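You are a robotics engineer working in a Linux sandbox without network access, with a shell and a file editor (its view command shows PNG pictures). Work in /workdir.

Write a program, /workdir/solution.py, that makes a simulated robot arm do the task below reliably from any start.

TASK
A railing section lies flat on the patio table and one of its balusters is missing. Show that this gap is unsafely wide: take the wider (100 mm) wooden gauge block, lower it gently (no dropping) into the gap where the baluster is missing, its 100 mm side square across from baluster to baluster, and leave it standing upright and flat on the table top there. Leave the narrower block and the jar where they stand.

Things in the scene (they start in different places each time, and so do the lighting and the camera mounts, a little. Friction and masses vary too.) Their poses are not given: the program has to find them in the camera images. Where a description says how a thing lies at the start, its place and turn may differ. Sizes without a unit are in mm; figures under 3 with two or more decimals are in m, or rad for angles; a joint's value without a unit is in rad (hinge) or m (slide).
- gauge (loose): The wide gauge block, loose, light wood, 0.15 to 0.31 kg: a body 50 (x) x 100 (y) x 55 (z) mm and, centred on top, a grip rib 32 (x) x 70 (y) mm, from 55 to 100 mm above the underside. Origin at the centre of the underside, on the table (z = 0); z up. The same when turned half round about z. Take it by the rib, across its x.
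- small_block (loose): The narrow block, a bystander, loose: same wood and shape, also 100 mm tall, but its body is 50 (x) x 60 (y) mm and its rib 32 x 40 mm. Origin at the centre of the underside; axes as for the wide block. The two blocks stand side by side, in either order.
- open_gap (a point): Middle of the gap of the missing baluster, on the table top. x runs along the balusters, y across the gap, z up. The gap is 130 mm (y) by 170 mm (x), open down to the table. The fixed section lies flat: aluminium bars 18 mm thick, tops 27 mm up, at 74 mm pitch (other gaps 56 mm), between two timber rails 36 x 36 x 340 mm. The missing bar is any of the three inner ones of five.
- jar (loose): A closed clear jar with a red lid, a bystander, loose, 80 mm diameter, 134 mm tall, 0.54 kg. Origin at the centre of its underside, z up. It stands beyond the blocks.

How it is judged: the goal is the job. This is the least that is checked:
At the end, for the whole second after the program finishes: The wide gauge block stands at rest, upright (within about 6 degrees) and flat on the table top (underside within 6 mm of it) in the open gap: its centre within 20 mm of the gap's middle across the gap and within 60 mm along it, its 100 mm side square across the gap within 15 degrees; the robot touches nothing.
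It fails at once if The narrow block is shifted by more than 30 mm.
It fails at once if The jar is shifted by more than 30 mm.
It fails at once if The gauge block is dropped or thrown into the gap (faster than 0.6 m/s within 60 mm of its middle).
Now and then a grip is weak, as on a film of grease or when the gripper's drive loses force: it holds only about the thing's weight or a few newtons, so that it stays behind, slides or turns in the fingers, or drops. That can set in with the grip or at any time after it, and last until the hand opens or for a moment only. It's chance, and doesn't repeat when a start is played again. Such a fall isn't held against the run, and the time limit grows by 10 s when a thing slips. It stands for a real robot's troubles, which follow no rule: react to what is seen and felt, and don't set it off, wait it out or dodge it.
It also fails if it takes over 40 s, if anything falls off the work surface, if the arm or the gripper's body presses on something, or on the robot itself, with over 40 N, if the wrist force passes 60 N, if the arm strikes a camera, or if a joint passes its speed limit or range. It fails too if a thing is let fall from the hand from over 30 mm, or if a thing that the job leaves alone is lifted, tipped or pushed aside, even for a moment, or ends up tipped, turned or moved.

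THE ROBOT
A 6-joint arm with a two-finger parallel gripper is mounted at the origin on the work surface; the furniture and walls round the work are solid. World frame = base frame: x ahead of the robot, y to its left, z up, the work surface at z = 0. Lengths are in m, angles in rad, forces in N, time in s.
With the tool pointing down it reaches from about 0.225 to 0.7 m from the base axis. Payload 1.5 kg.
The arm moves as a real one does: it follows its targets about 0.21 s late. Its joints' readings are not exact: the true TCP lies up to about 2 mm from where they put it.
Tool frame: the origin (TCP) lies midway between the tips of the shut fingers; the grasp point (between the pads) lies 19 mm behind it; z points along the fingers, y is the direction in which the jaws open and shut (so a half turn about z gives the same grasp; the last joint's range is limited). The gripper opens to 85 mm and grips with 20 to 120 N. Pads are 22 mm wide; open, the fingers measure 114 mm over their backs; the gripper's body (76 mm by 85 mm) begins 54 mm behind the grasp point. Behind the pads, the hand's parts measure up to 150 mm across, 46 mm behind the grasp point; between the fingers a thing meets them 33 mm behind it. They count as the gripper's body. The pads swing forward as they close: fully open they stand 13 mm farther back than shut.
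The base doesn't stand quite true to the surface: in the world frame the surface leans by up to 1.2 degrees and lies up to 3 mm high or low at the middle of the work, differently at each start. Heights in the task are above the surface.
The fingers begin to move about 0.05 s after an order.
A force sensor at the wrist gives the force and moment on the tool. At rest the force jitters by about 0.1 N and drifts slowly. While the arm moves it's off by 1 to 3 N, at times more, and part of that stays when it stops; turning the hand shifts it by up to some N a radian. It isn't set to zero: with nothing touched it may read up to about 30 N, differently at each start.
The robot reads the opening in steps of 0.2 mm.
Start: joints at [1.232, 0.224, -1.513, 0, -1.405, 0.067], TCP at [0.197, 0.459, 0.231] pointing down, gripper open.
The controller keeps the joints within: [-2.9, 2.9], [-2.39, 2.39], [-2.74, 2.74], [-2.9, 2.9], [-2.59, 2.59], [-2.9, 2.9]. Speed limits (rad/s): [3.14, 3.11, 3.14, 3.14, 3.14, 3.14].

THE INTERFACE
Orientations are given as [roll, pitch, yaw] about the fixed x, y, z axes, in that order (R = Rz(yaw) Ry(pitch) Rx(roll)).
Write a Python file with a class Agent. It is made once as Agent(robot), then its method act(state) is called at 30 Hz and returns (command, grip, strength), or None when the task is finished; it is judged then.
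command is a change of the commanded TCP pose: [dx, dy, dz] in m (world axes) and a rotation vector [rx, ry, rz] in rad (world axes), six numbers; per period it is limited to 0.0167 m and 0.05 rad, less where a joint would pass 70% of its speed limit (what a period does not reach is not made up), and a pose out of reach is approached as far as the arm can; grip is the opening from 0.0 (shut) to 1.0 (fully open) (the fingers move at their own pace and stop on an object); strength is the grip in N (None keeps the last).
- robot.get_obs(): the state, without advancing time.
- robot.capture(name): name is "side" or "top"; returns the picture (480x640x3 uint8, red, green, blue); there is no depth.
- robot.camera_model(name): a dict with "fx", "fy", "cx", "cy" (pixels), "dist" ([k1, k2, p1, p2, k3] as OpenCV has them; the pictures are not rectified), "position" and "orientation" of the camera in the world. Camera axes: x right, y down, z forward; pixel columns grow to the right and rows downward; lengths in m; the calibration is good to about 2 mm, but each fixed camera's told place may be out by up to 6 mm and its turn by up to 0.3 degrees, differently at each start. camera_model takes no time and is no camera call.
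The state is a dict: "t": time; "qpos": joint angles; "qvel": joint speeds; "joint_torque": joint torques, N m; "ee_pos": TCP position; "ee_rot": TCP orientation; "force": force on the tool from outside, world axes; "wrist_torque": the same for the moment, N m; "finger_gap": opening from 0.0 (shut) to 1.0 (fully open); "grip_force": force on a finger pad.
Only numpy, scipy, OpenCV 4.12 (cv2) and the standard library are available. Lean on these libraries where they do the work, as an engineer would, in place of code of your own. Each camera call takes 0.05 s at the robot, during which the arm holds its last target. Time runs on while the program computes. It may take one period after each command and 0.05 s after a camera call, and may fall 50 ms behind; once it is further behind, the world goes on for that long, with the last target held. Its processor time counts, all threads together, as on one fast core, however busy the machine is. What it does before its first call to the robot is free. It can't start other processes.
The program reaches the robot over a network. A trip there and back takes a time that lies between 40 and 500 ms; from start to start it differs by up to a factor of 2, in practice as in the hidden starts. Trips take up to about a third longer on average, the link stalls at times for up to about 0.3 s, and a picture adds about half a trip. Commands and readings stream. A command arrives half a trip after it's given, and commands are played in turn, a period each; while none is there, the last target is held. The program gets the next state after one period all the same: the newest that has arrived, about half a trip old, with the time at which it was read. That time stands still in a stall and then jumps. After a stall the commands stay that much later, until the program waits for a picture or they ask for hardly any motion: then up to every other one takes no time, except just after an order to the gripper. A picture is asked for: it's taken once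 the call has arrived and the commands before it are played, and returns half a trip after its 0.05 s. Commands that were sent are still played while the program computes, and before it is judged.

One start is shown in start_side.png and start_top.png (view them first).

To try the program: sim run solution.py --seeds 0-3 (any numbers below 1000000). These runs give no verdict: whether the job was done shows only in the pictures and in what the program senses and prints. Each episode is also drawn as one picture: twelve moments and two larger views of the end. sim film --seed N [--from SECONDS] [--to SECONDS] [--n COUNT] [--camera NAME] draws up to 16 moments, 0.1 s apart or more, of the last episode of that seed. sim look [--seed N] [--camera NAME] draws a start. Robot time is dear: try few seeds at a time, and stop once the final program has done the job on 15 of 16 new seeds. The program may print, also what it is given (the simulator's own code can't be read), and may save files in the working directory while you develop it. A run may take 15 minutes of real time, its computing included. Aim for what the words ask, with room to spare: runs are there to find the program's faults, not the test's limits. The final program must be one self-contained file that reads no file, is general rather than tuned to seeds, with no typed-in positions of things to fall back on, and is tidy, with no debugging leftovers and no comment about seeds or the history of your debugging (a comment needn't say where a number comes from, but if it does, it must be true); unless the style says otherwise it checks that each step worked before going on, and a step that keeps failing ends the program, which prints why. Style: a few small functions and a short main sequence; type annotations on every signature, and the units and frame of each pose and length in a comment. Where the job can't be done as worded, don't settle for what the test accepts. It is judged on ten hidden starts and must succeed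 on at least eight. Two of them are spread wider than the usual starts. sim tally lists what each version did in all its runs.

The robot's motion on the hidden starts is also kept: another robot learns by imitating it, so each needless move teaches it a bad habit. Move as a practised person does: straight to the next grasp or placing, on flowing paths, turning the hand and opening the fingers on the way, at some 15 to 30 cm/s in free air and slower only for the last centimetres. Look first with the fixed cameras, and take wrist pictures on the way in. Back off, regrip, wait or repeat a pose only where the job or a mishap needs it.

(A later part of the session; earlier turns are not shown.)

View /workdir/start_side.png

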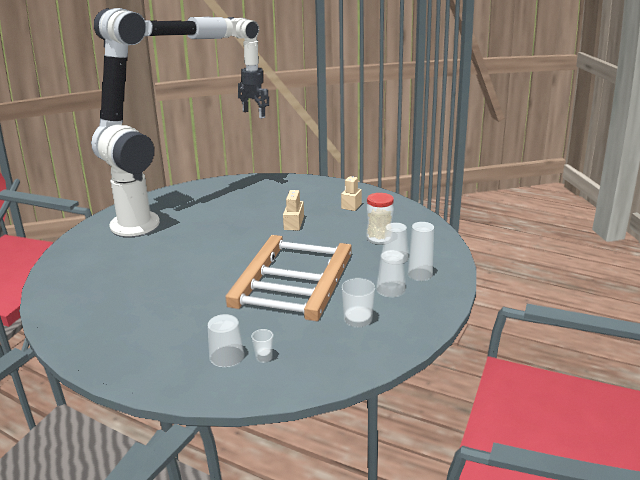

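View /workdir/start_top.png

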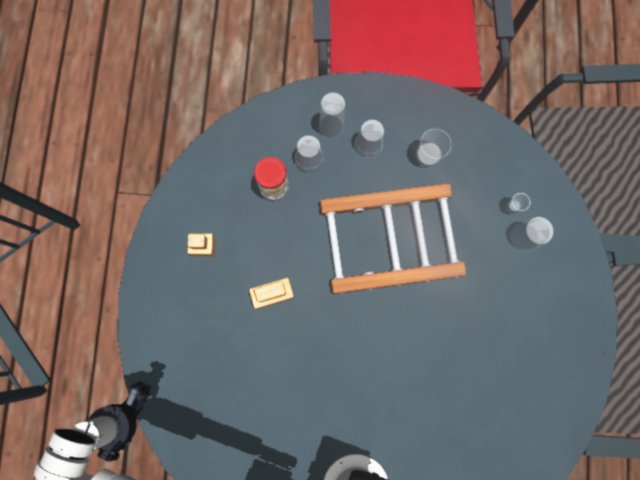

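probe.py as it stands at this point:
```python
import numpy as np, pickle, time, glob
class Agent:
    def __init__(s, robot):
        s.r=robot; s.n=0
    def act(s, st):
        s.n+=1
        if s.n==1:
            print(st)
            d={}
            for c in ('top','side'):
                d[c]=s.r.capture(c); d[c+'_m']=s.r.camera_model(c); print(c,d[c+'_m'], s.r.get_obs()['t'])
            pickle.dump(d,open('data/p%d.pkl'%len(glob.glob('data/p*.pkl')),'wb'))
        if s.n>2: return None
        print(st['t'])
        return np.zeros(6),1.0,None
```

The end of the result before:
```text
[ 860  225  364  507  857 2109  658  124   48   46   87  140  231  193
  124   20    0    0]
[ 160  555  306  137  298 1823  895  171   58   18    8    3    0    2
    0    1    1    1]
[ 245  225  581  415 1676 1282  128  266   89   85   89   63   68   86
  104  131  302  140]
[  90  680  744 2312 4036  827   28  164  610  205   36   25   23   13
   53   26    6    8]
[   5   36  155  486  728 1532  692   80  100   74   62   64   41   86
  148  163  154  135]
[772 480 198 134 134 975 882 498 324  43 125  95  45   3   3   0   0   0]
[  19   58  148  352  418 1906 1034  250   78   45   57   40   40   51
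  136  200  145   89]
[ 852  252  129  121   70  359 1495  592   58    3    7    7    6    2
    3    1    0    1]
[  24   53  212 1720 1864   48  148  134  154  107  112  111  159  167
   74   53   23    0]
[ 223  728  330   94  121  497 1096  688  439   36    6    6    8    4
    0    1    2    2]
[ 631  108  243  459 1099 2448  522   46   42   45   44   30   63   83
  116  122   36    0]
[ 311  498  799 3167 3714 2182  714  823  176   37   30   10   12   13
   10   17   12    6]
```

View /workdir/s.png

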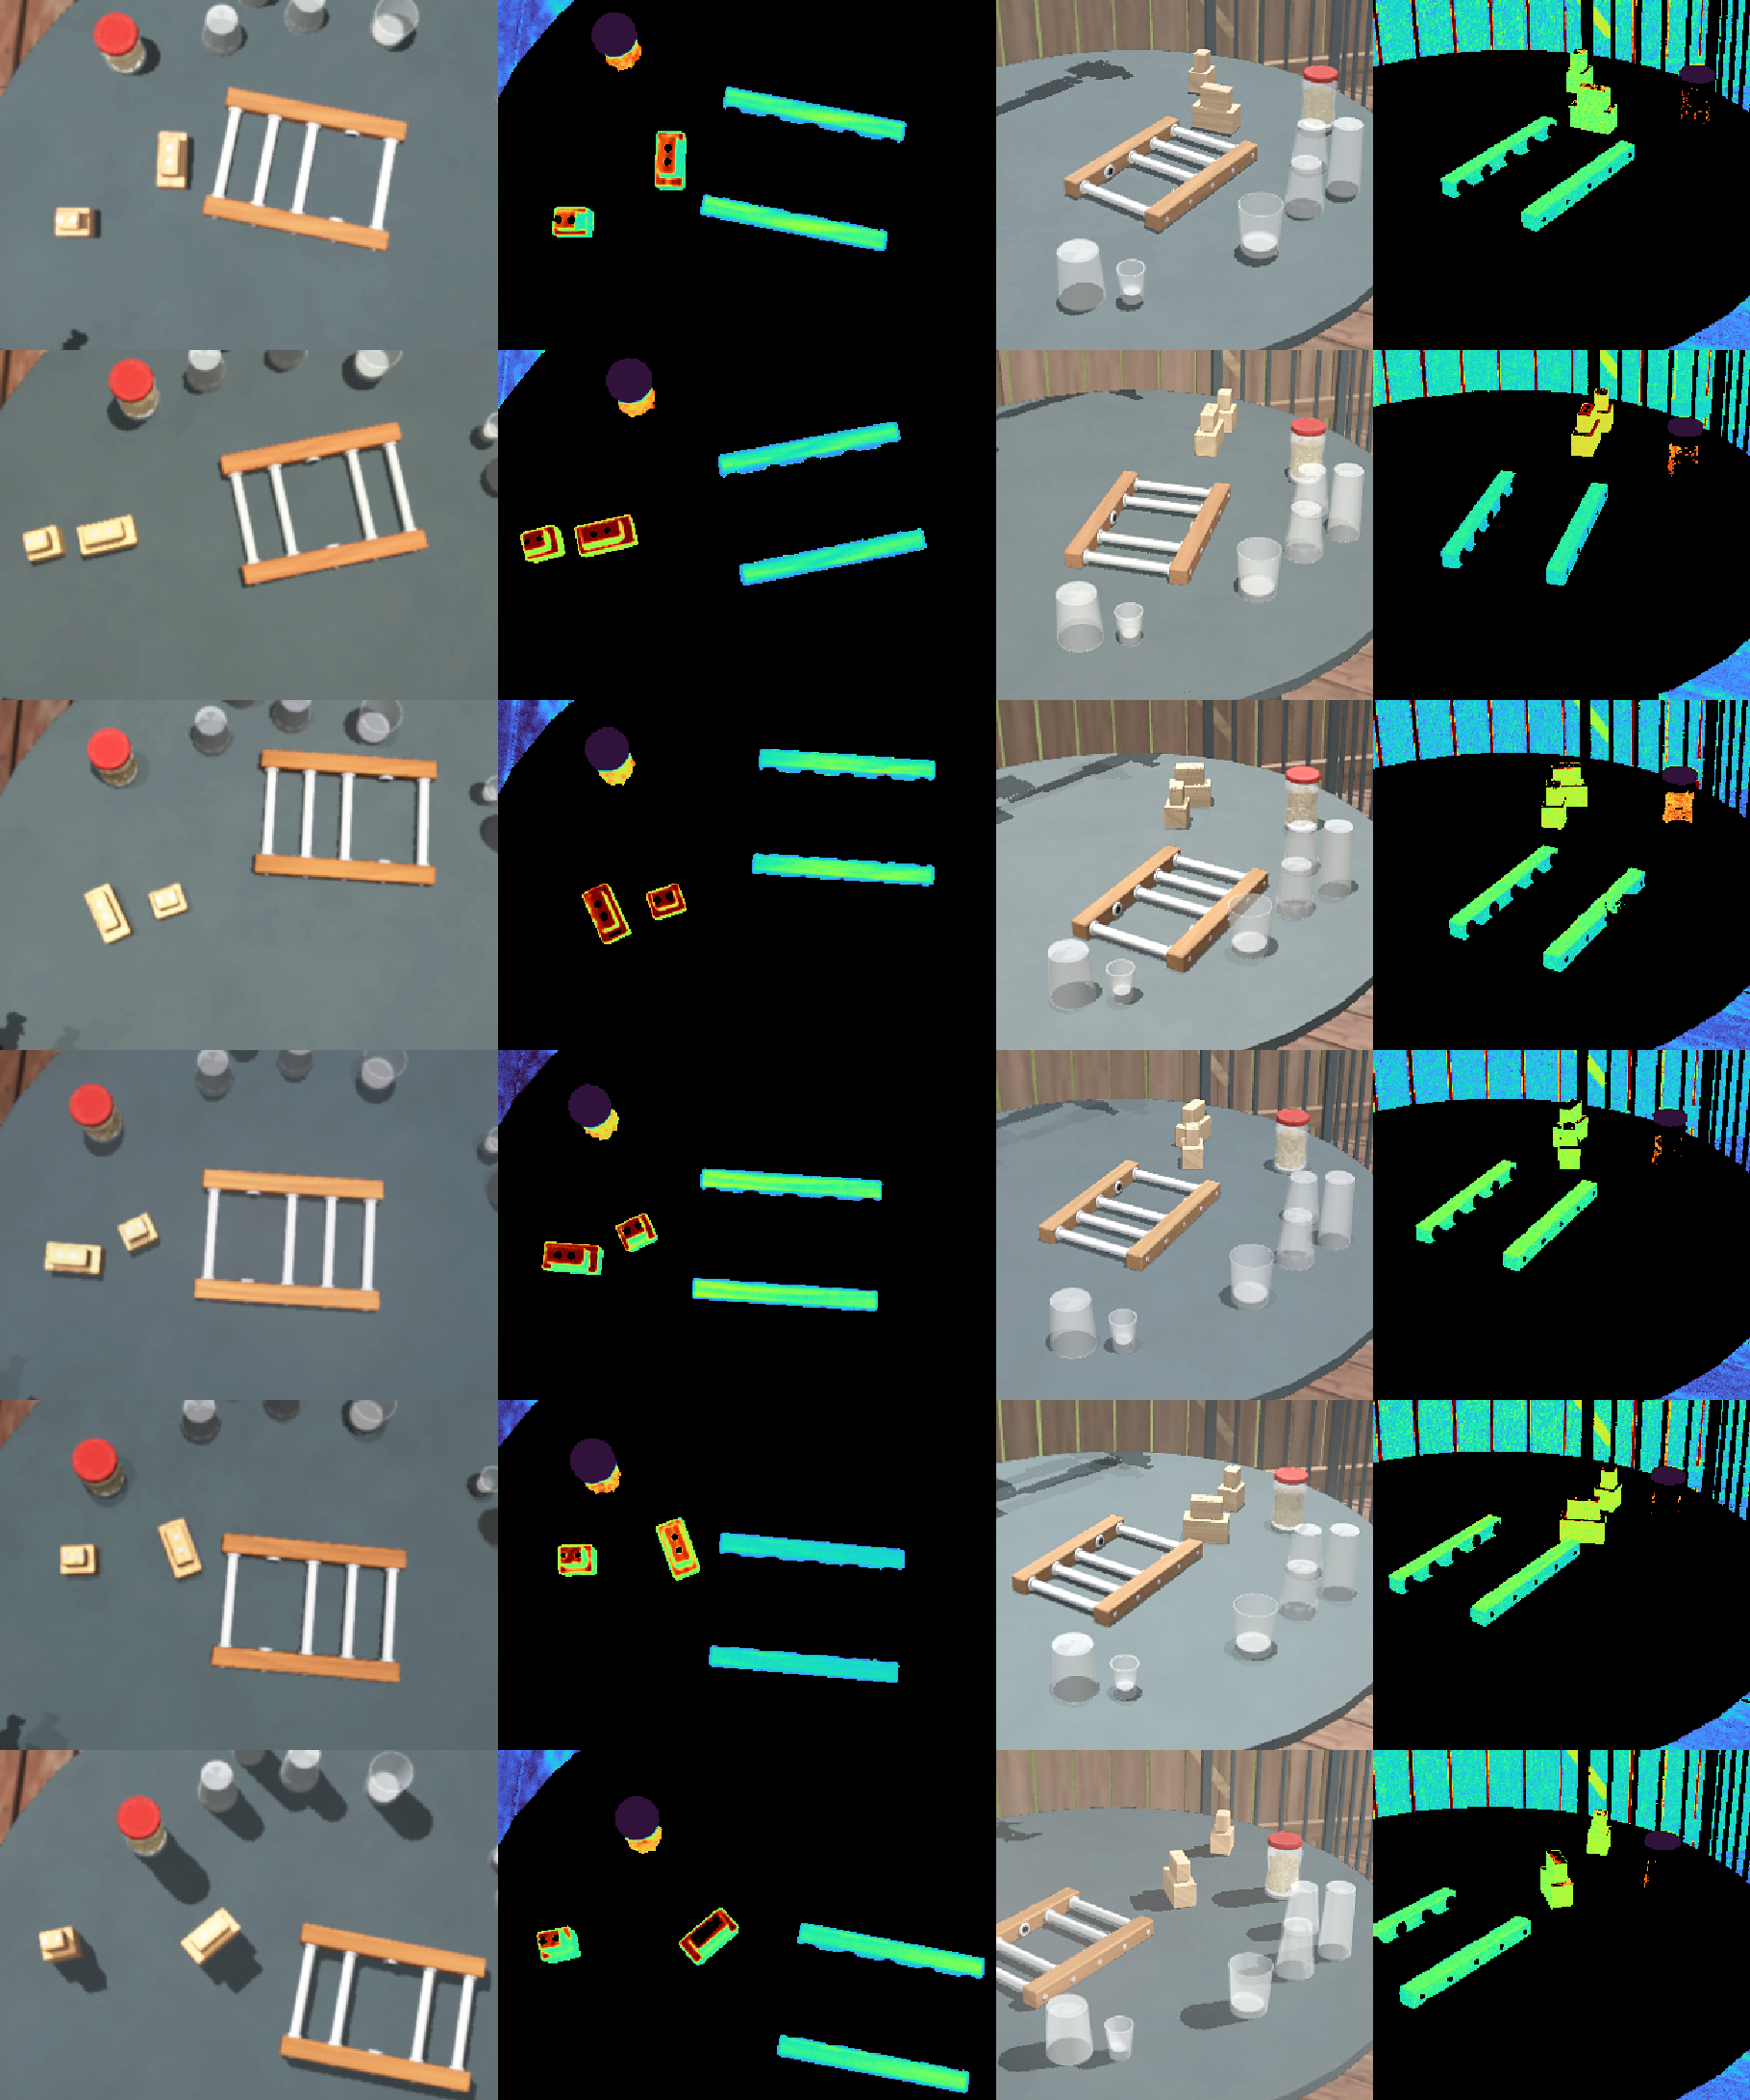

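```bash
cd /workdir; cat > solution.py <<'E'
"""Stand the wide gauge block in the gap of the railing's missing baluster.

Units are m, rad, N and s, and px in pictures. A pose is a 4x4 matrix in the world (base) frame
unless its comment names another frame. A shape is a set of boxes in the thing's own frame.
Things are found by fitting their shape to the outline of the wood in the two fixed cameras.
"""
from dataclasses import dataclass
from itertools import product
from typing import Any, Callable, Generator, Optional, Sequence

import cv2
import numpy as np
from scipy.ndimage import uniform_filter1d
from scipy.optimize import least_squares
from scipy.spatial.transform import Rotation

Array = np.ndarray
Command = tuple[Array, float, float]
Steps = Generator[Command, None, Any]
Leg = tuple[Array, float]  # TCP pose at the end of the leg (world), speed along it (m/s)


def box(size_x: float, size_y: float, low: float, high: float, x: float = 0.0) -> Array:
    """Eight corners (m, the thing's frame) of a box centred on (x, 0) between two heights."""
    return np.array(list(product((x - size_x / 2, x + size_x / 2), (-size_y / 2, size_y / 2), (low, high))))


# Shapes (m, own frame: origin in the middle of the underside, z up).
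GAUGE = np.array([box(0.050, 0.100, 0, 0.055), box(0.032, 0.070, 0.055, 0.100)])
NARROW = np.array([box(0.050, 0.060, 0, 0.055), box(0.032, 0.040, 0.055, 0.100)])
RAILS = np.array([box(0.036, 0.340, 0, 0.036, x) for x in (-0.103, 0.103)])
JAR = np.array([box(0.080, 0.080, 0, 0.134)])
BAR_PITCH, BAR_AXIS = 0.074, 0.018  # m: along the railing's y; above the table
RIB = np.array([0.032, 0.070])      # m: the gauge's rib along its x and y

# Heights (m above the table) of the gauge's underside.
CARRY_Z, HOVER_Z, ALIGNED_Z, TOUCH_Z = 0.065, 0.046, 0.036, 0.007
GRASP_Z = 0.086                     # m: the grasp point above the underside, gauge frame
TIP, FULL_OPENING = 0.019, 0.085    # m: TCP ahead of the grasp point; between the open pads
JAW_ROOM = 0.018                    # m: between each open pad and the rib
CLEARANCE = 0.020                   # m: kept from the bystanders

PERIOD, BLEND = 1 / 30, 0.4         # s: control period; time over which a corner is rounded
FAST, NEAR, CREEP = 0.28, 0.13, 0.02  # m/s: free air; next to things; feeling for the table
TURN_RATE = 1.2                     # rad/s
WRIST_RANGE = 2.6                   # rad: the part of the last joint's range that is used
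STRENGTH, TOUCH, BUMP = 35.0, 5.0, 15.0  # N: grip; table contact; unexpected contact
TRIES = 4

# How far a fit may stray from its guess: x, y, z (m) and turns about them (rad), own frame.
ON_TABLE = np.array([0.05, 0.05, 1e-6, 1e-6, 1e-6, 0.5])
IN_HAND = np.array([0.01, 0.01, 0.01, 0.03, 0.005, 0.005])
FREE = np.array([0.03, 0.03, 0.03, 0.3, 0.3, 0.3])


class Failure(Exception):
    """A step that cannot be made to work."""


# ---------------------------------------------------------------- geometry

def pose_of(position: Sequence[float], turn: Sequence[float] = (0, 0, 0)) -> Array:
    """Pose from a position (m) and a rotation vector (rad), both in the parent frame."""
    pose = np.eye(4)
    pose[:3, :3] = cv2.Rodrigues(np.array(turn, float))[0]
    pose[:3, 3] = position
    return pose


def difference(start: Array, end: Array) -> Array:
    """Shift (m) and rotation vector (rad), world axes, that take one pose to another."""
    turn = Rotation.from_matrix(end[:3, :3] @ start[:3, :3].T).as_rotvec()
    return np.r_[end[:3, 3] - start[:3, 3], turn]


def moved(pose: Array, change: Array) -> Array:
    """The pose after a shift (m) and a turn (rad) about its own origin, world axes."""
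    result = pose_of(pose[:3, 3] + change[:3], change[3:])
    result[:3, :3] = result[:3, :3] @ pose[:3, :3]
    return result


def raised(pose: Array, height: float) -> Array:
    """The pose moved up by a height (m)."""
    return pose_of((0, 0, height)) @ pose


def corners(shape: Array, pose: Array) -> Array:
    """The shape's corners (m, world)."""
    return shape @ pose[:3, :3].T + pose[:3, 3]


def tilt(pose: Array) -> float:
    """Angle (rad) between the pose's z and the vertical."""
    return float(np.arccos(np.clip(pose[2, 2], -1, 1)))


HALF_TURN = pose_of((0, 0, 0), (0, 0, np.pi))


# ---------------------------------------------------------------- vision

class Camera:
    """A fixed camera, with its pictures rectified to a pinhole model."""

    def __init__(self, robot: Any, name: str) -> None:
        model = robot.camera_model(name)
        self.robot, self.name = robot, name
        inner = np.array([[model["fx"], 0, model["cx"]], [0, model["fy"], model["cy"]], [0, 0, 1]])
        turn = Rotation.from_euler("xyz", model["orientation"]).as_matrix().T
        self.matrix = inner @ np.c_[turn, -turn @ model["position"]]  # world (m) to px
        self.maps = cv2.initUndistortRectifyMap(inner, model["dist"], None, inner, (640, 480), cv2.CV_16SC2)
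        self.clutter = np.zeros((480, 640), bool)  # pixels whose wood is not the gauge's

    def picture(self) -> Array:
        return cv2.remap(self.robot.capture(self.name), *self.maps, cv2.INTER_LINEAR)

    def project(self, points: Array) -> Array:
        """Pixels of points (m, world)."""
        image = points @ self.matrix[:, :3].T + self.matrix[:, 3]
        return image[..., :2] / image[..., 2:]

    def homography(self, height: float) -> Array:
        """Map from (x, y) (m, world) on the level plane at a height (m) to pixels."""
        return np.c_[self.matrix[:, :2], self.matrix[:, 2] * height + self.matrix[:, 3]]

    def silhouette(self, shape: Array, pose: Array, margin: int = 0) -> Array:
        """Mask of the pixels that the shape covers, grown by a margin (px)."""
        mask = np.zeros(self.clutter.shape, np.uint8)
        for pixels in self.project(corners(shape, pose)):
            cv2.fillConvexPoly(mask, cv2.convexHull(np.round(pixels).astype(np.int32)), 1)
        return grown(mask, margin)

    def distance(self, shape: Array, pose: Array, points: Array) -> Array:
        """How far (px) picture points lie outside the shape's outline; negative inside."""
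        distances = []
        for pixels in self.project(corners(shape, pose)):
            hull = pixels[cv2.convexHull(pixels.astype(np.float32), returnPoints=False).ravel()]
            normals = np.diff(hull, axis=0, append=hull[:1])[:, ::-1] * (1, -1)
            normals /= np.hypot(*normals.T)[:, None]
            distances.append((normals @ points.T - (hull * normals).sum(1)[:, None]).max(0))
        return np.minimum(*distances)


class View:
    """The wood that a camera sees, leaving out its clutter."""

    def __init__(self, camera: Camera, wood: Array) -> None:
        self.camera = camera
        self.wood = wood & ~camera.clutter
        rim = self.wood & grown(~wood, 1)
        self.outline = np.argwhere(rim)[:, ::-1].astype(float)  # px


def grown(mask: Array, margin: int) -> Array:
    """The mask dilated by a margin (px)."""
    kernel = cv2.getStructuringElement(cv2.MORPH_ELLIPSE, (2 * margin + 1,) * 2)
    return cv2.dilate(mask.astype(np.uint8), kernel) > 0


def wood_mask(picture: Array) -> Array:
    """Warm-coloured pixels; the table, the bars and the robot are grey, white or black."""
    red, _, blue = cv2.split(picture)
    return cv2.subtract(red, blue) > np.maximum(red // 9, 16)


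def red_mask(picture: Array) -> Array:
    red, green, _ = cv2.split(picture)
    return cv2.subtract(red, green) > np.maximum(red // 2, 60)


def spot(camera: Camera, mask: Array, shape: Array, name: str) -> Array:
    """Rough pose of an upright shape: where its plan best matches the mask, within the arm's reach."""
    cell = 0.005  # m: a pixel of the plan view, which spans x 0 to 0.9 and y -0.75 to 0.75
    to_world = np.array([[cell, 0, 0], [0, cell, -0.75], [0, 0, 1]])
    plan = cv2.warpPerspective(mask.astype(np.float32), camera.homography(shape[0, :, 2].max()) @ to_world,
                               (180, 300), flags=cv2.WARP_INVERSE_MAP | cv2.INTER_LINEAR)
    half = int(np.linalg.norm(shape[..., :2], axis=-1).max() / cell) + 4
    matches = []
    for yaw in np.radians(range(0, 180, 10)):
        inside = np.zeros((2 * half + 1,) * 2, np.uint8)
        for part in corners(shape, pose_of((0, 0, 0), (0, 0, yaw))):
            cv2.fillConvexPoly(inside, cv2.convexHull(np.round(part[:, :2] / cell + half).astype(np.int32)), 1)
        around = grown(inside, 3) & (inside == 0)
        _, score, _, where = cv2.minMaxLoc(cv2.filter2D(plan, -1, inside / inside.sum() - around / around.sum()))
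        matches.append((score, yaw, where))
    score, yaw, where = max(matches)
    if score < 0.4:
        raise Failure(f"cannot find the {name}")
    return pose_of((*(to_world @ (*where, 1))[:2], 0), (0, 0, yaw))


def solve(distances: Callable[[Array], Array], count: int) -> Array:
    """Parameters (in units of their prior spread) that bring outline points onto a shape's outline.

    Points far inside hardly count, since anything in front of a thing gives it a false outline.
    """
    def residuals(parameters: Array) -> Array:
        off = distances(parameters)  # px
        return np.r_[off / (1 + off ** 2) ** np.where(off > 0, 0.25, 0.5), parameters]

    return least_squares(residuals, np.zeros(count), ftol=2e-3, max_nfev=12).x


def fit(views: Sequence[View], shape: Array, pose: Array, spread: Array, gates: Sequence[float]) -> Array:
    """Refine a pose, once per gate, on the outline points within that gate (px) of the shape."""
    for gate in gates:
        near = [(v.camera, v.outline[v.camera.distance(shape, pose, v.outline) < gate]) for v in views]

        def varied(parameters: Array) -> Array:
            return pose @ pose_of(*np.split(parameters * spread, 2))

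        pose = varied(solve(lambda p: np.concatenate([c.distance(shape, varied(p), o) for c, o in near]), 6))
    return pose


def match(view: View, pose: Array) -> tuple[float, float]:
    """Share of the gauge's silhouette that shows wood, and share of the wood near it left outside."""
    inside, rim, near = (view.camera.silhouette(GAUGE, pose, margin) for margin in (0, 2, 10))
    cover = (view.wood & inside).sum() / max((inside & ~view.camera.clutter).sum(), 1)
    return cover, (view.wood & near & ~rim).sum() / max((view.wood & near).sum(), 1)


def confirmed(views: Sequence[View], pose: Array) -> bool:
    """Whether the pictures bear the gauge's pose out; the arm may hide it from one camera."""
    cover, spill = np.transpose([match(view, pose) for view in views])
    return cover.max() > 0.6 and spill.max() < 0.08


def align(view: View, rails: Array) -> None:
    """Shift a camera's model so that it sees the rails at their pose as found by the other one."""
    camera = view.camera
    for gate in (8, 2):
        near = view.outline[abs(camera.distance(RAILS, rails, view.outline)) < gate]
        shift = 5 * solve(lambda p: camera.distance(RAILS, rails, near - 5 * p), 2)  # px
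        camera.matrix[:2] += np.outer(shift, camera.matrix[2])


def find_gap(camera: Camera, picture: Array, rails: Array) -> Array:
    """Pose of the gap: the one inner place for a bar that is as dark as the table."""
    places = BAR_PITCH * np.arange(-1, 2)  # m along the railing's y
    lines = np.array([[(x, y, BAR_AXIS) for x in np.linspace(-0.06, 0.06, 15)] for y in places])
    columns, rows = np.round(camera.project(corners(lines, rails))).astype(int).T
    brightness = np.median(picture[rows, columns].mean(-1), axis=0)
    darkest, second, _ = np.argsort(brightness)
    if brightness[darkest] > 0.85 * brightness[second]:
        raise Failure("cannot tell which baluster is missing")
    return rails @ pose_of((0, places[darkest], 0))


@dataclass
class Scene:
    gauge: Array                           # pose
    gap: Array                             # pose: x along the bars, origin on the table
    bystanders: list[tuple[Array, Array]]  # shape and pose of each


def survey(top: Camera, side: Camera) -> Scene:
    """Find everything from above, then mark all wood but the gauge's as clutter in both cameras."""
    picture, side_wood = top.picture(), wood_mask(side.picture())
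    wood = wood_mask(picture)
    jar = spot(top, red_mask(picture), JAR, "jar")
    top.clutter = top.silhouette(JAR, jar, 6)
    poses = []
    for shape, name in ((RAILS, "railing"), (GAUGE, "wide block"), (NARROW, "narrow block")):
        view = View(top, wood)
        poses.append(fit([view], shape, spot(top, view.wood, shape, name), ON_TABLE, (6, 2)))
        top.clutter |= top.silhouette(shape, poses[-1], 2)
    rails, gauge, narrow = poses
    align(View(side, side_wood), rails)
    for camera, seen in ((top, wood), (side, side_wood)):
        others = camera.silhouette(NARROW, narrow, 3) | camera.silhouette(RAILS, rails, 2)
        camera.clutter = others | grown(seen & ~camera.silhouette(GAUGE, gauge, 4), 2)
    if not confirmed([View(top, wood)], gauge):
        raise Failure("what was taken for the wide block does not have its shape")
    return Scene(gauge, find_gap(top, picture, rails), [(NARROW, narrow), (JAR, jar)])


# ---------------------------------------------------------------- planning

def seated(gauge: Array, gap: Array) -> bool:
    """Whether the gauge stands upright on the table, square across the gap and near its middle."""
    relative = np.linalg.inv(gap) @ gauge
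    return bool(np.all(abs(relative[:3, 3]) < (0.04, 0.016, 0.008))
                and tilt(gauge) < np.radians(6) and abs(relative[0, 1]) < np.sin(np.radians(10)))


def grasp_pose(gauge: Array) -> Array:
    """TCP pose (world) for taking the gauge by its rib."""
    hand = np.eye(4)  # gauge frame
    hand[:3, :3] = np.c_[(0, 1, 0), (1, 0, 0), (0, 0, -1)]
    hand[:3, 3] = (0, 0, GRASP_Z - TIP)
    return gauge @ hand


def overlap(first: Array, second: Array) -> bool:
    """Whether two sets of corners (m, world) come within the clearance of each other in plan."""
    (a, a_size, a_turn), (b, b_size, b_turn) = (
        cv2.minAreaRect(1000 * points[..., :2].reshape(-1, 2).astype(np.float32)) for points in (first, second))
    widened = tuple(np.add(b_size, 2000 * CLEARANCE))  # mm
    return cv2.rotatedRectangleIntersection((a, a_size, a_turn), (b, widened, b_turn))[0] != cv2.INTERSECT_NONE


def carry_route(start: Array, goal: Array, scene: Scene) -> list[Leg]:
    """Gauge poses and speeds: up, straight across, no higher than the things on the way need, and down."""
    line = [moved(start, share * difference(start, goal)) for share in np.linspace(0, 1, 25)]
    line = [raised(pose, -corners(GAUGE, pose)[..., 2].min()) for pose in line]  # on the table
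    heights = np.array([max([CARRY_Z] + [shape[..., 2].max() + CLEARANCE for shape, place in scene.bystanders
                                         if overlap(corners(GAUGE, pose), corners(shape, place))])
                        for pose in line])
    high = np.flatnonzero(heights > CARRY_Z)
    over = [(raised(line[i], heights.max()), FAST) for i in (high[0], high[-1])] if len(high) else []
    lift = (raised(line[0], CARRY_Z), NEAR)
    return [lift, *over, (raised(goal, CARRY_Z), FAST), (raised(goal, HOVER_Z), NEAR / 2)]


def trajectory(start: Array, legs: Sequence[Leg]) -> list[Array]:
    """TCP poses (world), a period apart, along the legs, with rounded corners and gentle ends."""
    poses, times = [start], [0.0]
    for pose, speed in legs:
        shift, turn = np.linalg.norm(difference(poses[-1], pose).reshape(2, 3), axis=1)
        times.append(times[-1] + max(shift / speed, turn / TURN_RATE, 1e-6))
        poses.append(pose)
    ticks = np.arange(-BLEND / 2, times[-1] + BLEND / 2 + PERIOD, PERIOD)
    changes = np.array([np.interp(ticks, times, axis) for axis in np.transpose([difference(start, p) for p in poses])])
    for share in (0.75, 0.25):
        changes = uniform_filter1d(changes, round(share * BLEND / PERIOD) | 1, mode="nearest")
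    return [moved(start, change) for change in changes.T[1:]]


# ---------------------------------------------------------------- the robot

class Agent:
    def __init__(self, robot: Any) -> None:
        self.robot = robot
        self.cameras = [Camera(robot, "top"), Camera(robot, "side")]
        self.state = robot.get_obs()
        self.target = self.hand()      # the commanded TCP pose
        self.opening = FULL_OPENING    # m: the commanded opening
        self.held = 0.0                # m: the opening measured on the gripped rib
        self.steps = self.main()

    def act(self, state: dict) -> Optional[Command]:
        self.state = state
        try:
            return next(self.steps, None)
        except Failure as failure:
            print(f"Stopped: {failure}.")
            return None

    def main(self) -> Steps:
        scene = survey(*self.cameras)
        for _ in range(TRIES):
            if (yield from self.pick(scene)):
                yield from self.place(scene)
            yield from self.let_go()
            yield from self.find_again(scene)
            if seated(scene.gauge, scene.gap):
                print("The wide block stands in the gap.")
                return
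            print("The wide block is not in place: taking it again.")
        raise Failure(f"the wide block is not in place after {TRIES} tries")

    # -- sensing

    def hand(self) -> Array:
        """The measured TCP pose (world)."""
        return pose_of(self.state["ee_pos"], Rotation.from_euler("xyz", self.state["ee_rot"]).as_rotvec())

    def width(self) -> float:
        """The measured opening (m)."""
        return self.state["finger_gap"] * FULL_OPENING

    def holding(self) -> bool:
        return self.width() > self.held - 0.006

    def look(self) -> list[View]:
        views = [View(camera, wood_mask(camera.picture())) for camera in self.cameras]
        self.state = self.robot.get_obs()
        return views

    def handier(self, first: Array, second: Array) -> Array:
        """Of two TCP poses (world), the one with the smaller turn that keeps the last joint in range."""
        def cost(pose: Array) -> float:
            turn = difference(self.target, pose)[3:]
            swing = np.arctan2(pose[1, 3], pose[0, 3]) - np.arctan2(self.target[1, 3], self.target[0, 3])
            return np.linalg.norm(turn) + 10 * (abs(self.state["qpos"][5] + swing - turn[2]) > WRIST_RANGE)

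        return min(first, second, key=cost)

    # -- moving

    def command(self, pose: Array) -> Command:
        """The order that takes the commanded TCP pose to this one (world)."""
        change, self.target = difference(self.target, pose), pose
        return change, self.opening / FULL_OPENING, STRENGTH

    def wait(self, done: Callable[[], bool], timeout: float) -> Steps:
        """Hold the target until a condition is met; False if the timeout (s) passes first."""
        for _ in range(round(timeout / PERIOD)):
            if done():
                return True
            yield self.command(self.target)
        return False

    def move(self, legs: Sequence[Leg], stop: Callable[[], bool]) -> Steps:
        """Follow the legs; False if the stop condition ends the move early."""
        for pose in trajectory(self.target, legs):
            if stop():
                yield from self.halt()
                return False
            yield self.command(pose)
        return True

    def halt(self) -> Steps:
        """Take the target, which runs ahead of the arm, back to where the arm is."""
        start, change = self.target, difference(self.target, self.hand())
        count = int(max(np.linalg.norm(change[:3]) / 0.012, np.linalg.norm(change[3:]) / 0.04)) + 1
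        for step in range(1, count + 1):
            yield self.command(moved(start, change * step / count))

    def pushed(self, limit: float) -> Callable[[], bool]:
        """A test for the wrist force having changed by over a limit (N) from what it is now."""
        rest = self.state["force"]
        return lambda: np.linalg.norm(self.state["force"] - rest) > limit

    def arrived(self, tolerance: float) -> bool:
        """Whether the TCP is within a tolerance (m) of its target."""
        return np.linalg.norm(self.state["ee_pos"] - self.target[:3, 3]) < tolerance

    # -- the steps of the job

    def pick(self, scene: Scene) -> Steps:
        """Come down over the rib and grip it; False if the fingers do not close on it."""
        grasp = grasp_pose(scene.gauge)
        grasp = self.handier(grasp, grasp @ HALF_TURN)
        self.opening = min(RIB[0] + 2 * JAW_ROOM, FULL_OPENING)
        bumped = self.pushed(BUMP)
        if not (yield from self.move([(grasp @ pose_of((0, 0, -0.075)), FAST), (grasp, NEAR)], bumped)):
            return False
        if not (yield from self.wait(lambda: self.arrived(0.005), 1.0)):
            return False
        self.opening = 0.0
        yield from self.wait(lambda: self.state["grip_force"] > 0.7 * STRENGTH, 1.2)
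        self.held = self.width()
        return abs(self.held - RIB[0]) < 0.005

    def place(self, scene: Scene) -> Steps:
        """Carry the gauge to the gap and lower it to the table, unless it leaves the fingers."""
        grip = np.linalg.inv(scene.gauge) @ self.target  # TCP pose in the gauge's frame
        goal = self.handier(scene.gap @ grip, scene.gap @ HALF_TURN @ grip) @ np.linalg.inv(grip)
        bumped = self.pushed(BUMP)
        route = carry_route(scene.gauge, goal, scene)
        if not (yield from self.move([(pose @ grip, speed) for pose, speed in route],
                                     lambda: bumped() or not self.holding())):
            return
        views = self.look()
        seen = fit(views, GAUGE, self.hand() @ np.linalg.inv(grip), IN_HAND, (12, 3))
        if confirmed(views, seen):
            grip = np.linalg.inv(seen) @ self.hand()
        touched = self.pushed(TOUCH)
        descent = ((ALIGNED_Z, NEAR / 2), (TOUCH_Z, NEAR / 1.5), (-TOUCH_Z, CREEP))
        yield from self.move([(raised(goal, z) @ grip, speed) for z, speed in descent], touched)
        scene.gauge = self.hand() @ np.linalg.inv(grip)

    def let_go(self) -> Steps:
        """Open the fingers and draw them back, clear of the rib."""
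        self.opening = min(max(self.held, RIB[0]) + 2 * JAW_ROOM, FULL_OPENING)
        yield from self.wait(lambda: self.width() > self.held + 0.008, 1.0)
        yield from self.move([(self.target @ pose_of((0, 0, -0.08)), NEAR * 1.5)], lambda: False)

    def find_again(self, scene: Scene) -> Steps:
        views = self.look()
        scene.gauge = fit(views, GAUGE, scene.gauge, FREE, (12, 3))
        yield from ()
E
cat > off.py <<'E'
import pickle,sys,time,glob,cv2,numpy as np,solution as S
class Fake:
    def __init__(s,d): s.d=d
    def capture(s,n): return s.d[n]
    def camera_model(s,n): return s.d[n+'_m']
def draw(cam,im,things,k=4,centre=None,half=(130,80)):
    im=np.ascontiguousarray(im[...,::-1]); c=np.round(cam.project(np.array(centre))).astype(int)
    x0,y0=max(c[0]-half[0],0),max(c[1]-half[1],0)
    o=cv2.resize(im[y0:y0+2*half[1],x0:x0+2*half[0]],None,fx=k,fy=k,interpolation=cv2.INTER_NEAREST)
    for sh,p in things:
        for px in cam.project(S.corners(sh,p)):
            cv2.polylines(o,[cv2.convexHull(np.round((px-(x0,y0)+.5)*k-.5).astype(np.int32))],True,(255,0,255),1)
    return o
if __name__=='__main__':
  cv2.setNumThreads(1)
  rows=[]
  for f in sorted(glob.glob('data/p*.pkl')):
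    r=Fake(pickle.load(open(f,'rb'))); top,side=S.Camera(r,'top'),S.Camera(r,'side'); m=side.matrix.copy()
    t=time.process_time(); sc=S.survey(top,side); t=time.process_time()-t
    vs=[S.View(c,S.wood_mask(c.picture())) for c in (top,side)]
    d=top.distance(S.GAUGE,sc.gauge,vs[0].outline)
    g2=S.fit(vs,S.GAUGE,sc.gauge,S.FREE,(12,3)); d2=side.distance(S.GAUGE,g2,vs[1].outline)
    print(f,round(t,2),sc.gauge[:2,3].round(3),sc.gap[:2,3].round(3),'shift',((side.matrix-m)[:2,3]/m[2,3]).round(1),'bias',np.median(d[abs(d)<3]).round(2),np.median(d2[abs(d2)<3]).round(2),'free',(S.difference(sc.gauge,g2)*[1e3,1e3,1e3,57,57,57]).round(1),np.round([S.match(v,g2) for v in vs],2).ravel())
    th=[(S.GAUGE,sc.gauge),(S.GAUGE[:1],sc.gap)]+sc.bystanders
    rows.append(np.hstack([draw(c,c.picture(),th,3,(.5,.1,.03),(150,80)) for c in (top,side)]))
  cv2.imwrite('s.png',np.vstack(rows[:4]))
E
OMP_NUM_THREADS=1 python3 off.py
```

View /workdir/s.png

```text
data/p0.pkl 0.19 [0.584 0.209] [ 0.557 -0.111] shift [-0.5 -2.3] bias -0.09 -0.61 free [-0.6  0.   4.   0.9 -0.5 -0. ] [0.94 0.   0.89 0.  ]
data/p1.pkl 0.18 [0.509 0.308] [ 0.564 -0.086] shift [1.  2.5] bias 0.12 -0.43 free [-1.  -0.8  1.8 -1.6  2.1  0.7] [0.95 0.   0.93 0.  ]
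data/p2.pkl 0.18 [0.466 0.245] [ 0.582 -0.011] shift [0.8 3.3] bias -0.46 -1.16 free [ 0.6  1.6 -2.7  2.5 -0.2  0.1] [0.95 0.   0.88 0.  ]
data/p3.pkl 0.17 [0.532 0.412] [0.543 0.039] shift [0.  0.3] bias -0.03 -0.74 free [-0.6 -1.5  7.5  1.3 -1.4 -0. ] [0.9  0.   0.86 0.01]
data/p4.pkl 0.17 [0.587 0.143] [ 0.515 -0.122] shift [ 0.5 -1.6] bias -0.25 -0.66 free [ 0.7 -0.3 -2.9 -0.7 -0.7 -0.1] [0.93 0.   0.91 0.  ]
data/p5.pkl 0.17 [0.478 0.315] [ 0.649 -0.21 ] shift [-0.9  0.6] bias -0.54 -1.0 free [-0.2  0.9  7.9  4.7 -2.1 -0.3] [0.94 0.   0.76 0.  ]
```

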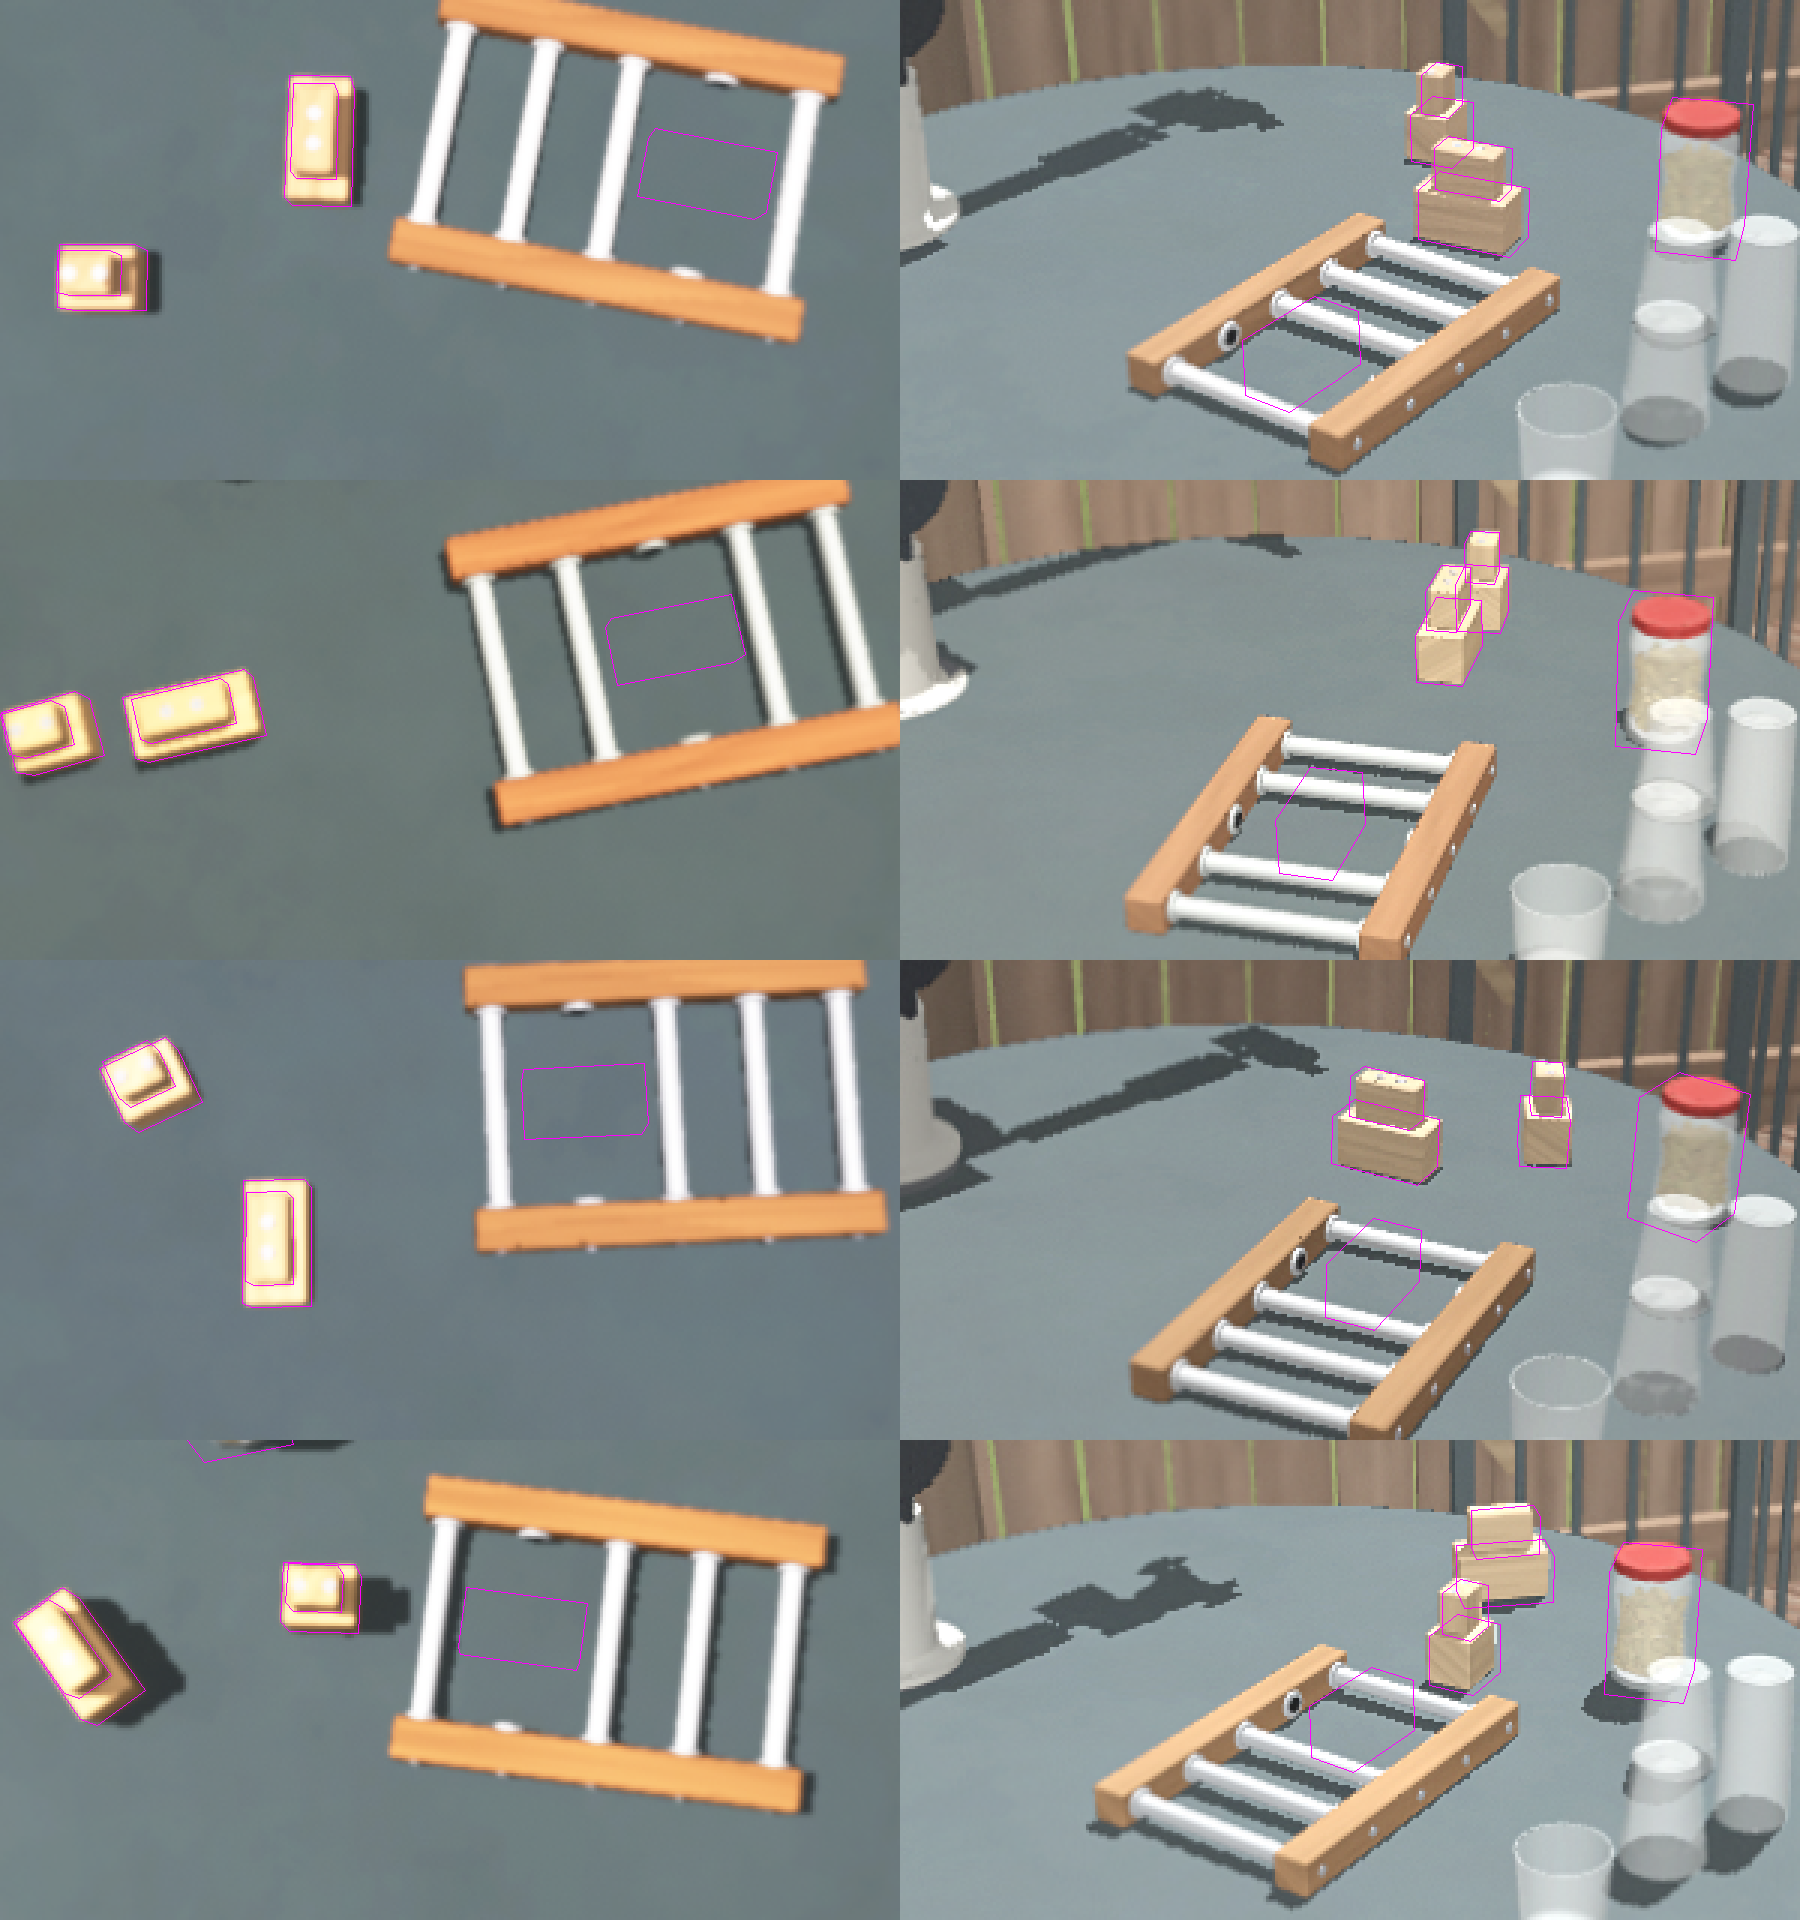

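```bash
cd /workdir; sed -i 's/off = distances(parameters)  # px/off = distances(parameters) + 0.5  # px; an outline pixel lies half a pixel inside the edge/' solution.py
cat > tail.py <<'E'

# ---- dev logging
import pickle, os, time
_fit=fit; LOG={'st':[],'pics':[],'fits':[]}
def fit(views,shape,pose,spread,gates):
    t=time.process_time(); r=_fit(views,shape,pose,spread,gates); t=time.process_time()-t
    if len(views)==2 and gates[0]<20:
        LOG['fits'].append((len(LOG['pics']),pose,r,spread))
        print('fit',LOG['st'][-1][0]['t'].__round__(2) if LOG['st'] else 0,(difference(pose,r)*[1e3,1e3,1e3,57,57,57]).round(1),np.round([match(v,r) for v in views],2).ravel(),'rel gap',(np.linalg.inv(LOG['scene'].gap)@r)[:3,3].round(4),'tilt',round(tilt(r)*57,1),'cpu',round(t,3))
    return r
_survey=survey
def survey(*a):
    s=_survey(*a); LOG['scene']=s; LOG['gap']=s.gap; print('gauge',s.gauge[:2,3].round(3),'gap',s.gap[:2,3].round(3)); return s
class Rec:
    def __init__(s,r): s.r=r
    def get_obs(s): return s.r.get_obs()
    def camera_model(s,n): LOG[n+'_m']=s.r.camera_model(n); return LOG[n+'_m']
    def capture(s,n):
        p=s.r.capture(n); LOG['pics'].append((n,p,s.r.get_obs())); return p
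_A=Agent
class Agent(_A):
    def __init__(s,r): super().__init__(Rec(r))
    def act(s,st):
        c=super().act(st)
        c=HOOK(s,st,c)
        LOG['st'].append((st,s.target.copy(),c))
        if c is None or st['t']>39.5:
            LOG.pop('scene',None); k='%d_%d'%tuple(abs(LOG['top_m']['position'][:2])*1e4)
            pickle.dump(LOG,open('/workdir/data/r%s.pkl'%k,'wb')); print('log',k,'t',st['t']); return None
        return c
def HOOK(s,st,c): return c
E
(cat solution.py; echo "TRIES=1"; cat tail.py) > dev.py; sim run dev.py --seeds 0-2
```

```text
seed 0: ran (7.45 s, 0.2 s of it while the program computed)
  peaks (forces smoothed over 0.04 s; joint_speed as a share of its limit): {'wrist_N': 5.71, 'joint_speed': 0.18}
  printed:
    gauge [0.584 0.209] gap [ 0.557 -0.111]
    fit 5.8 [-3.8 -0.3  2.  -0.9 -1.9 -1. ] [0.66 0.   0.9  0.  ] rel gap [ 0.0402 -0.3173  0.002 ] tilt 2.1 cpu 0.008
    The wide block is not in place: taking it again.
    Stopped: the wide block is not in place after 1 tries.
    log 3742_869 t 5.8333
seed 1: ran (9.97 s, 0.21 s of it while the program computed)
  peaks (forces smoothed over 0.04 s; joint_speed as a share of its limit): {'wrist_N': 16.25, 'joint_speed': 0.31}
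  printed:
    gauge [0.509 0.308] gap [ 0.564 -0.086]
    fit 5.82 [-2.5  1.2  5.3  8.5  2.2 -0.4] [0.34 0.1  0.82 0.  ] rel gap [-0.0008  0.0025  0.0539] tilt 8.9 cpu 0.014
    fit 8.38 [  2.6   5.7  19.6  18.7  13.9 -12.2] [0.31 0.07 0.77 0.  ] rel gap [0.0041 0.0055 0.0203] tilt 23.4 cpu 0.012
    The wide block is not in place: taking it again.
    Stopped: the wide block is not in place after 1 tries.
    log 3955_925 t 8.425
seed 2: ran (7.76 s, 0.2 s of it while the program computed)
  peaks (forces smoothed over 0.04 s; joint_speed as a share of its limit): {'wrist_N': 4.51, 'joint_speed': 0.33}
  printed:
    gauge [0.532 0.413] gap [0.544 0.039]
    fit 6.17 [-26.8 -55.3  44.5  14.5  32.8  22.7] [0.01 0.46 0.1  0.38] rel gap [ 0.091  -0.3074  0.0445] tilt 35.6 cpu 0.014
    The wide block is not in place: taking it again.
    Stopped: the wide block is not in place after 1 tries.
    log 3550_647 t 6.1917
seed 0 drawn, picture: /workdir/pics/film_9_0.png
seed 1 drawn, picture: /workdir/pics/film_9_1.png
seed 2 drawn, picture: /workdir/pics/film_9_2.png
3 run
```

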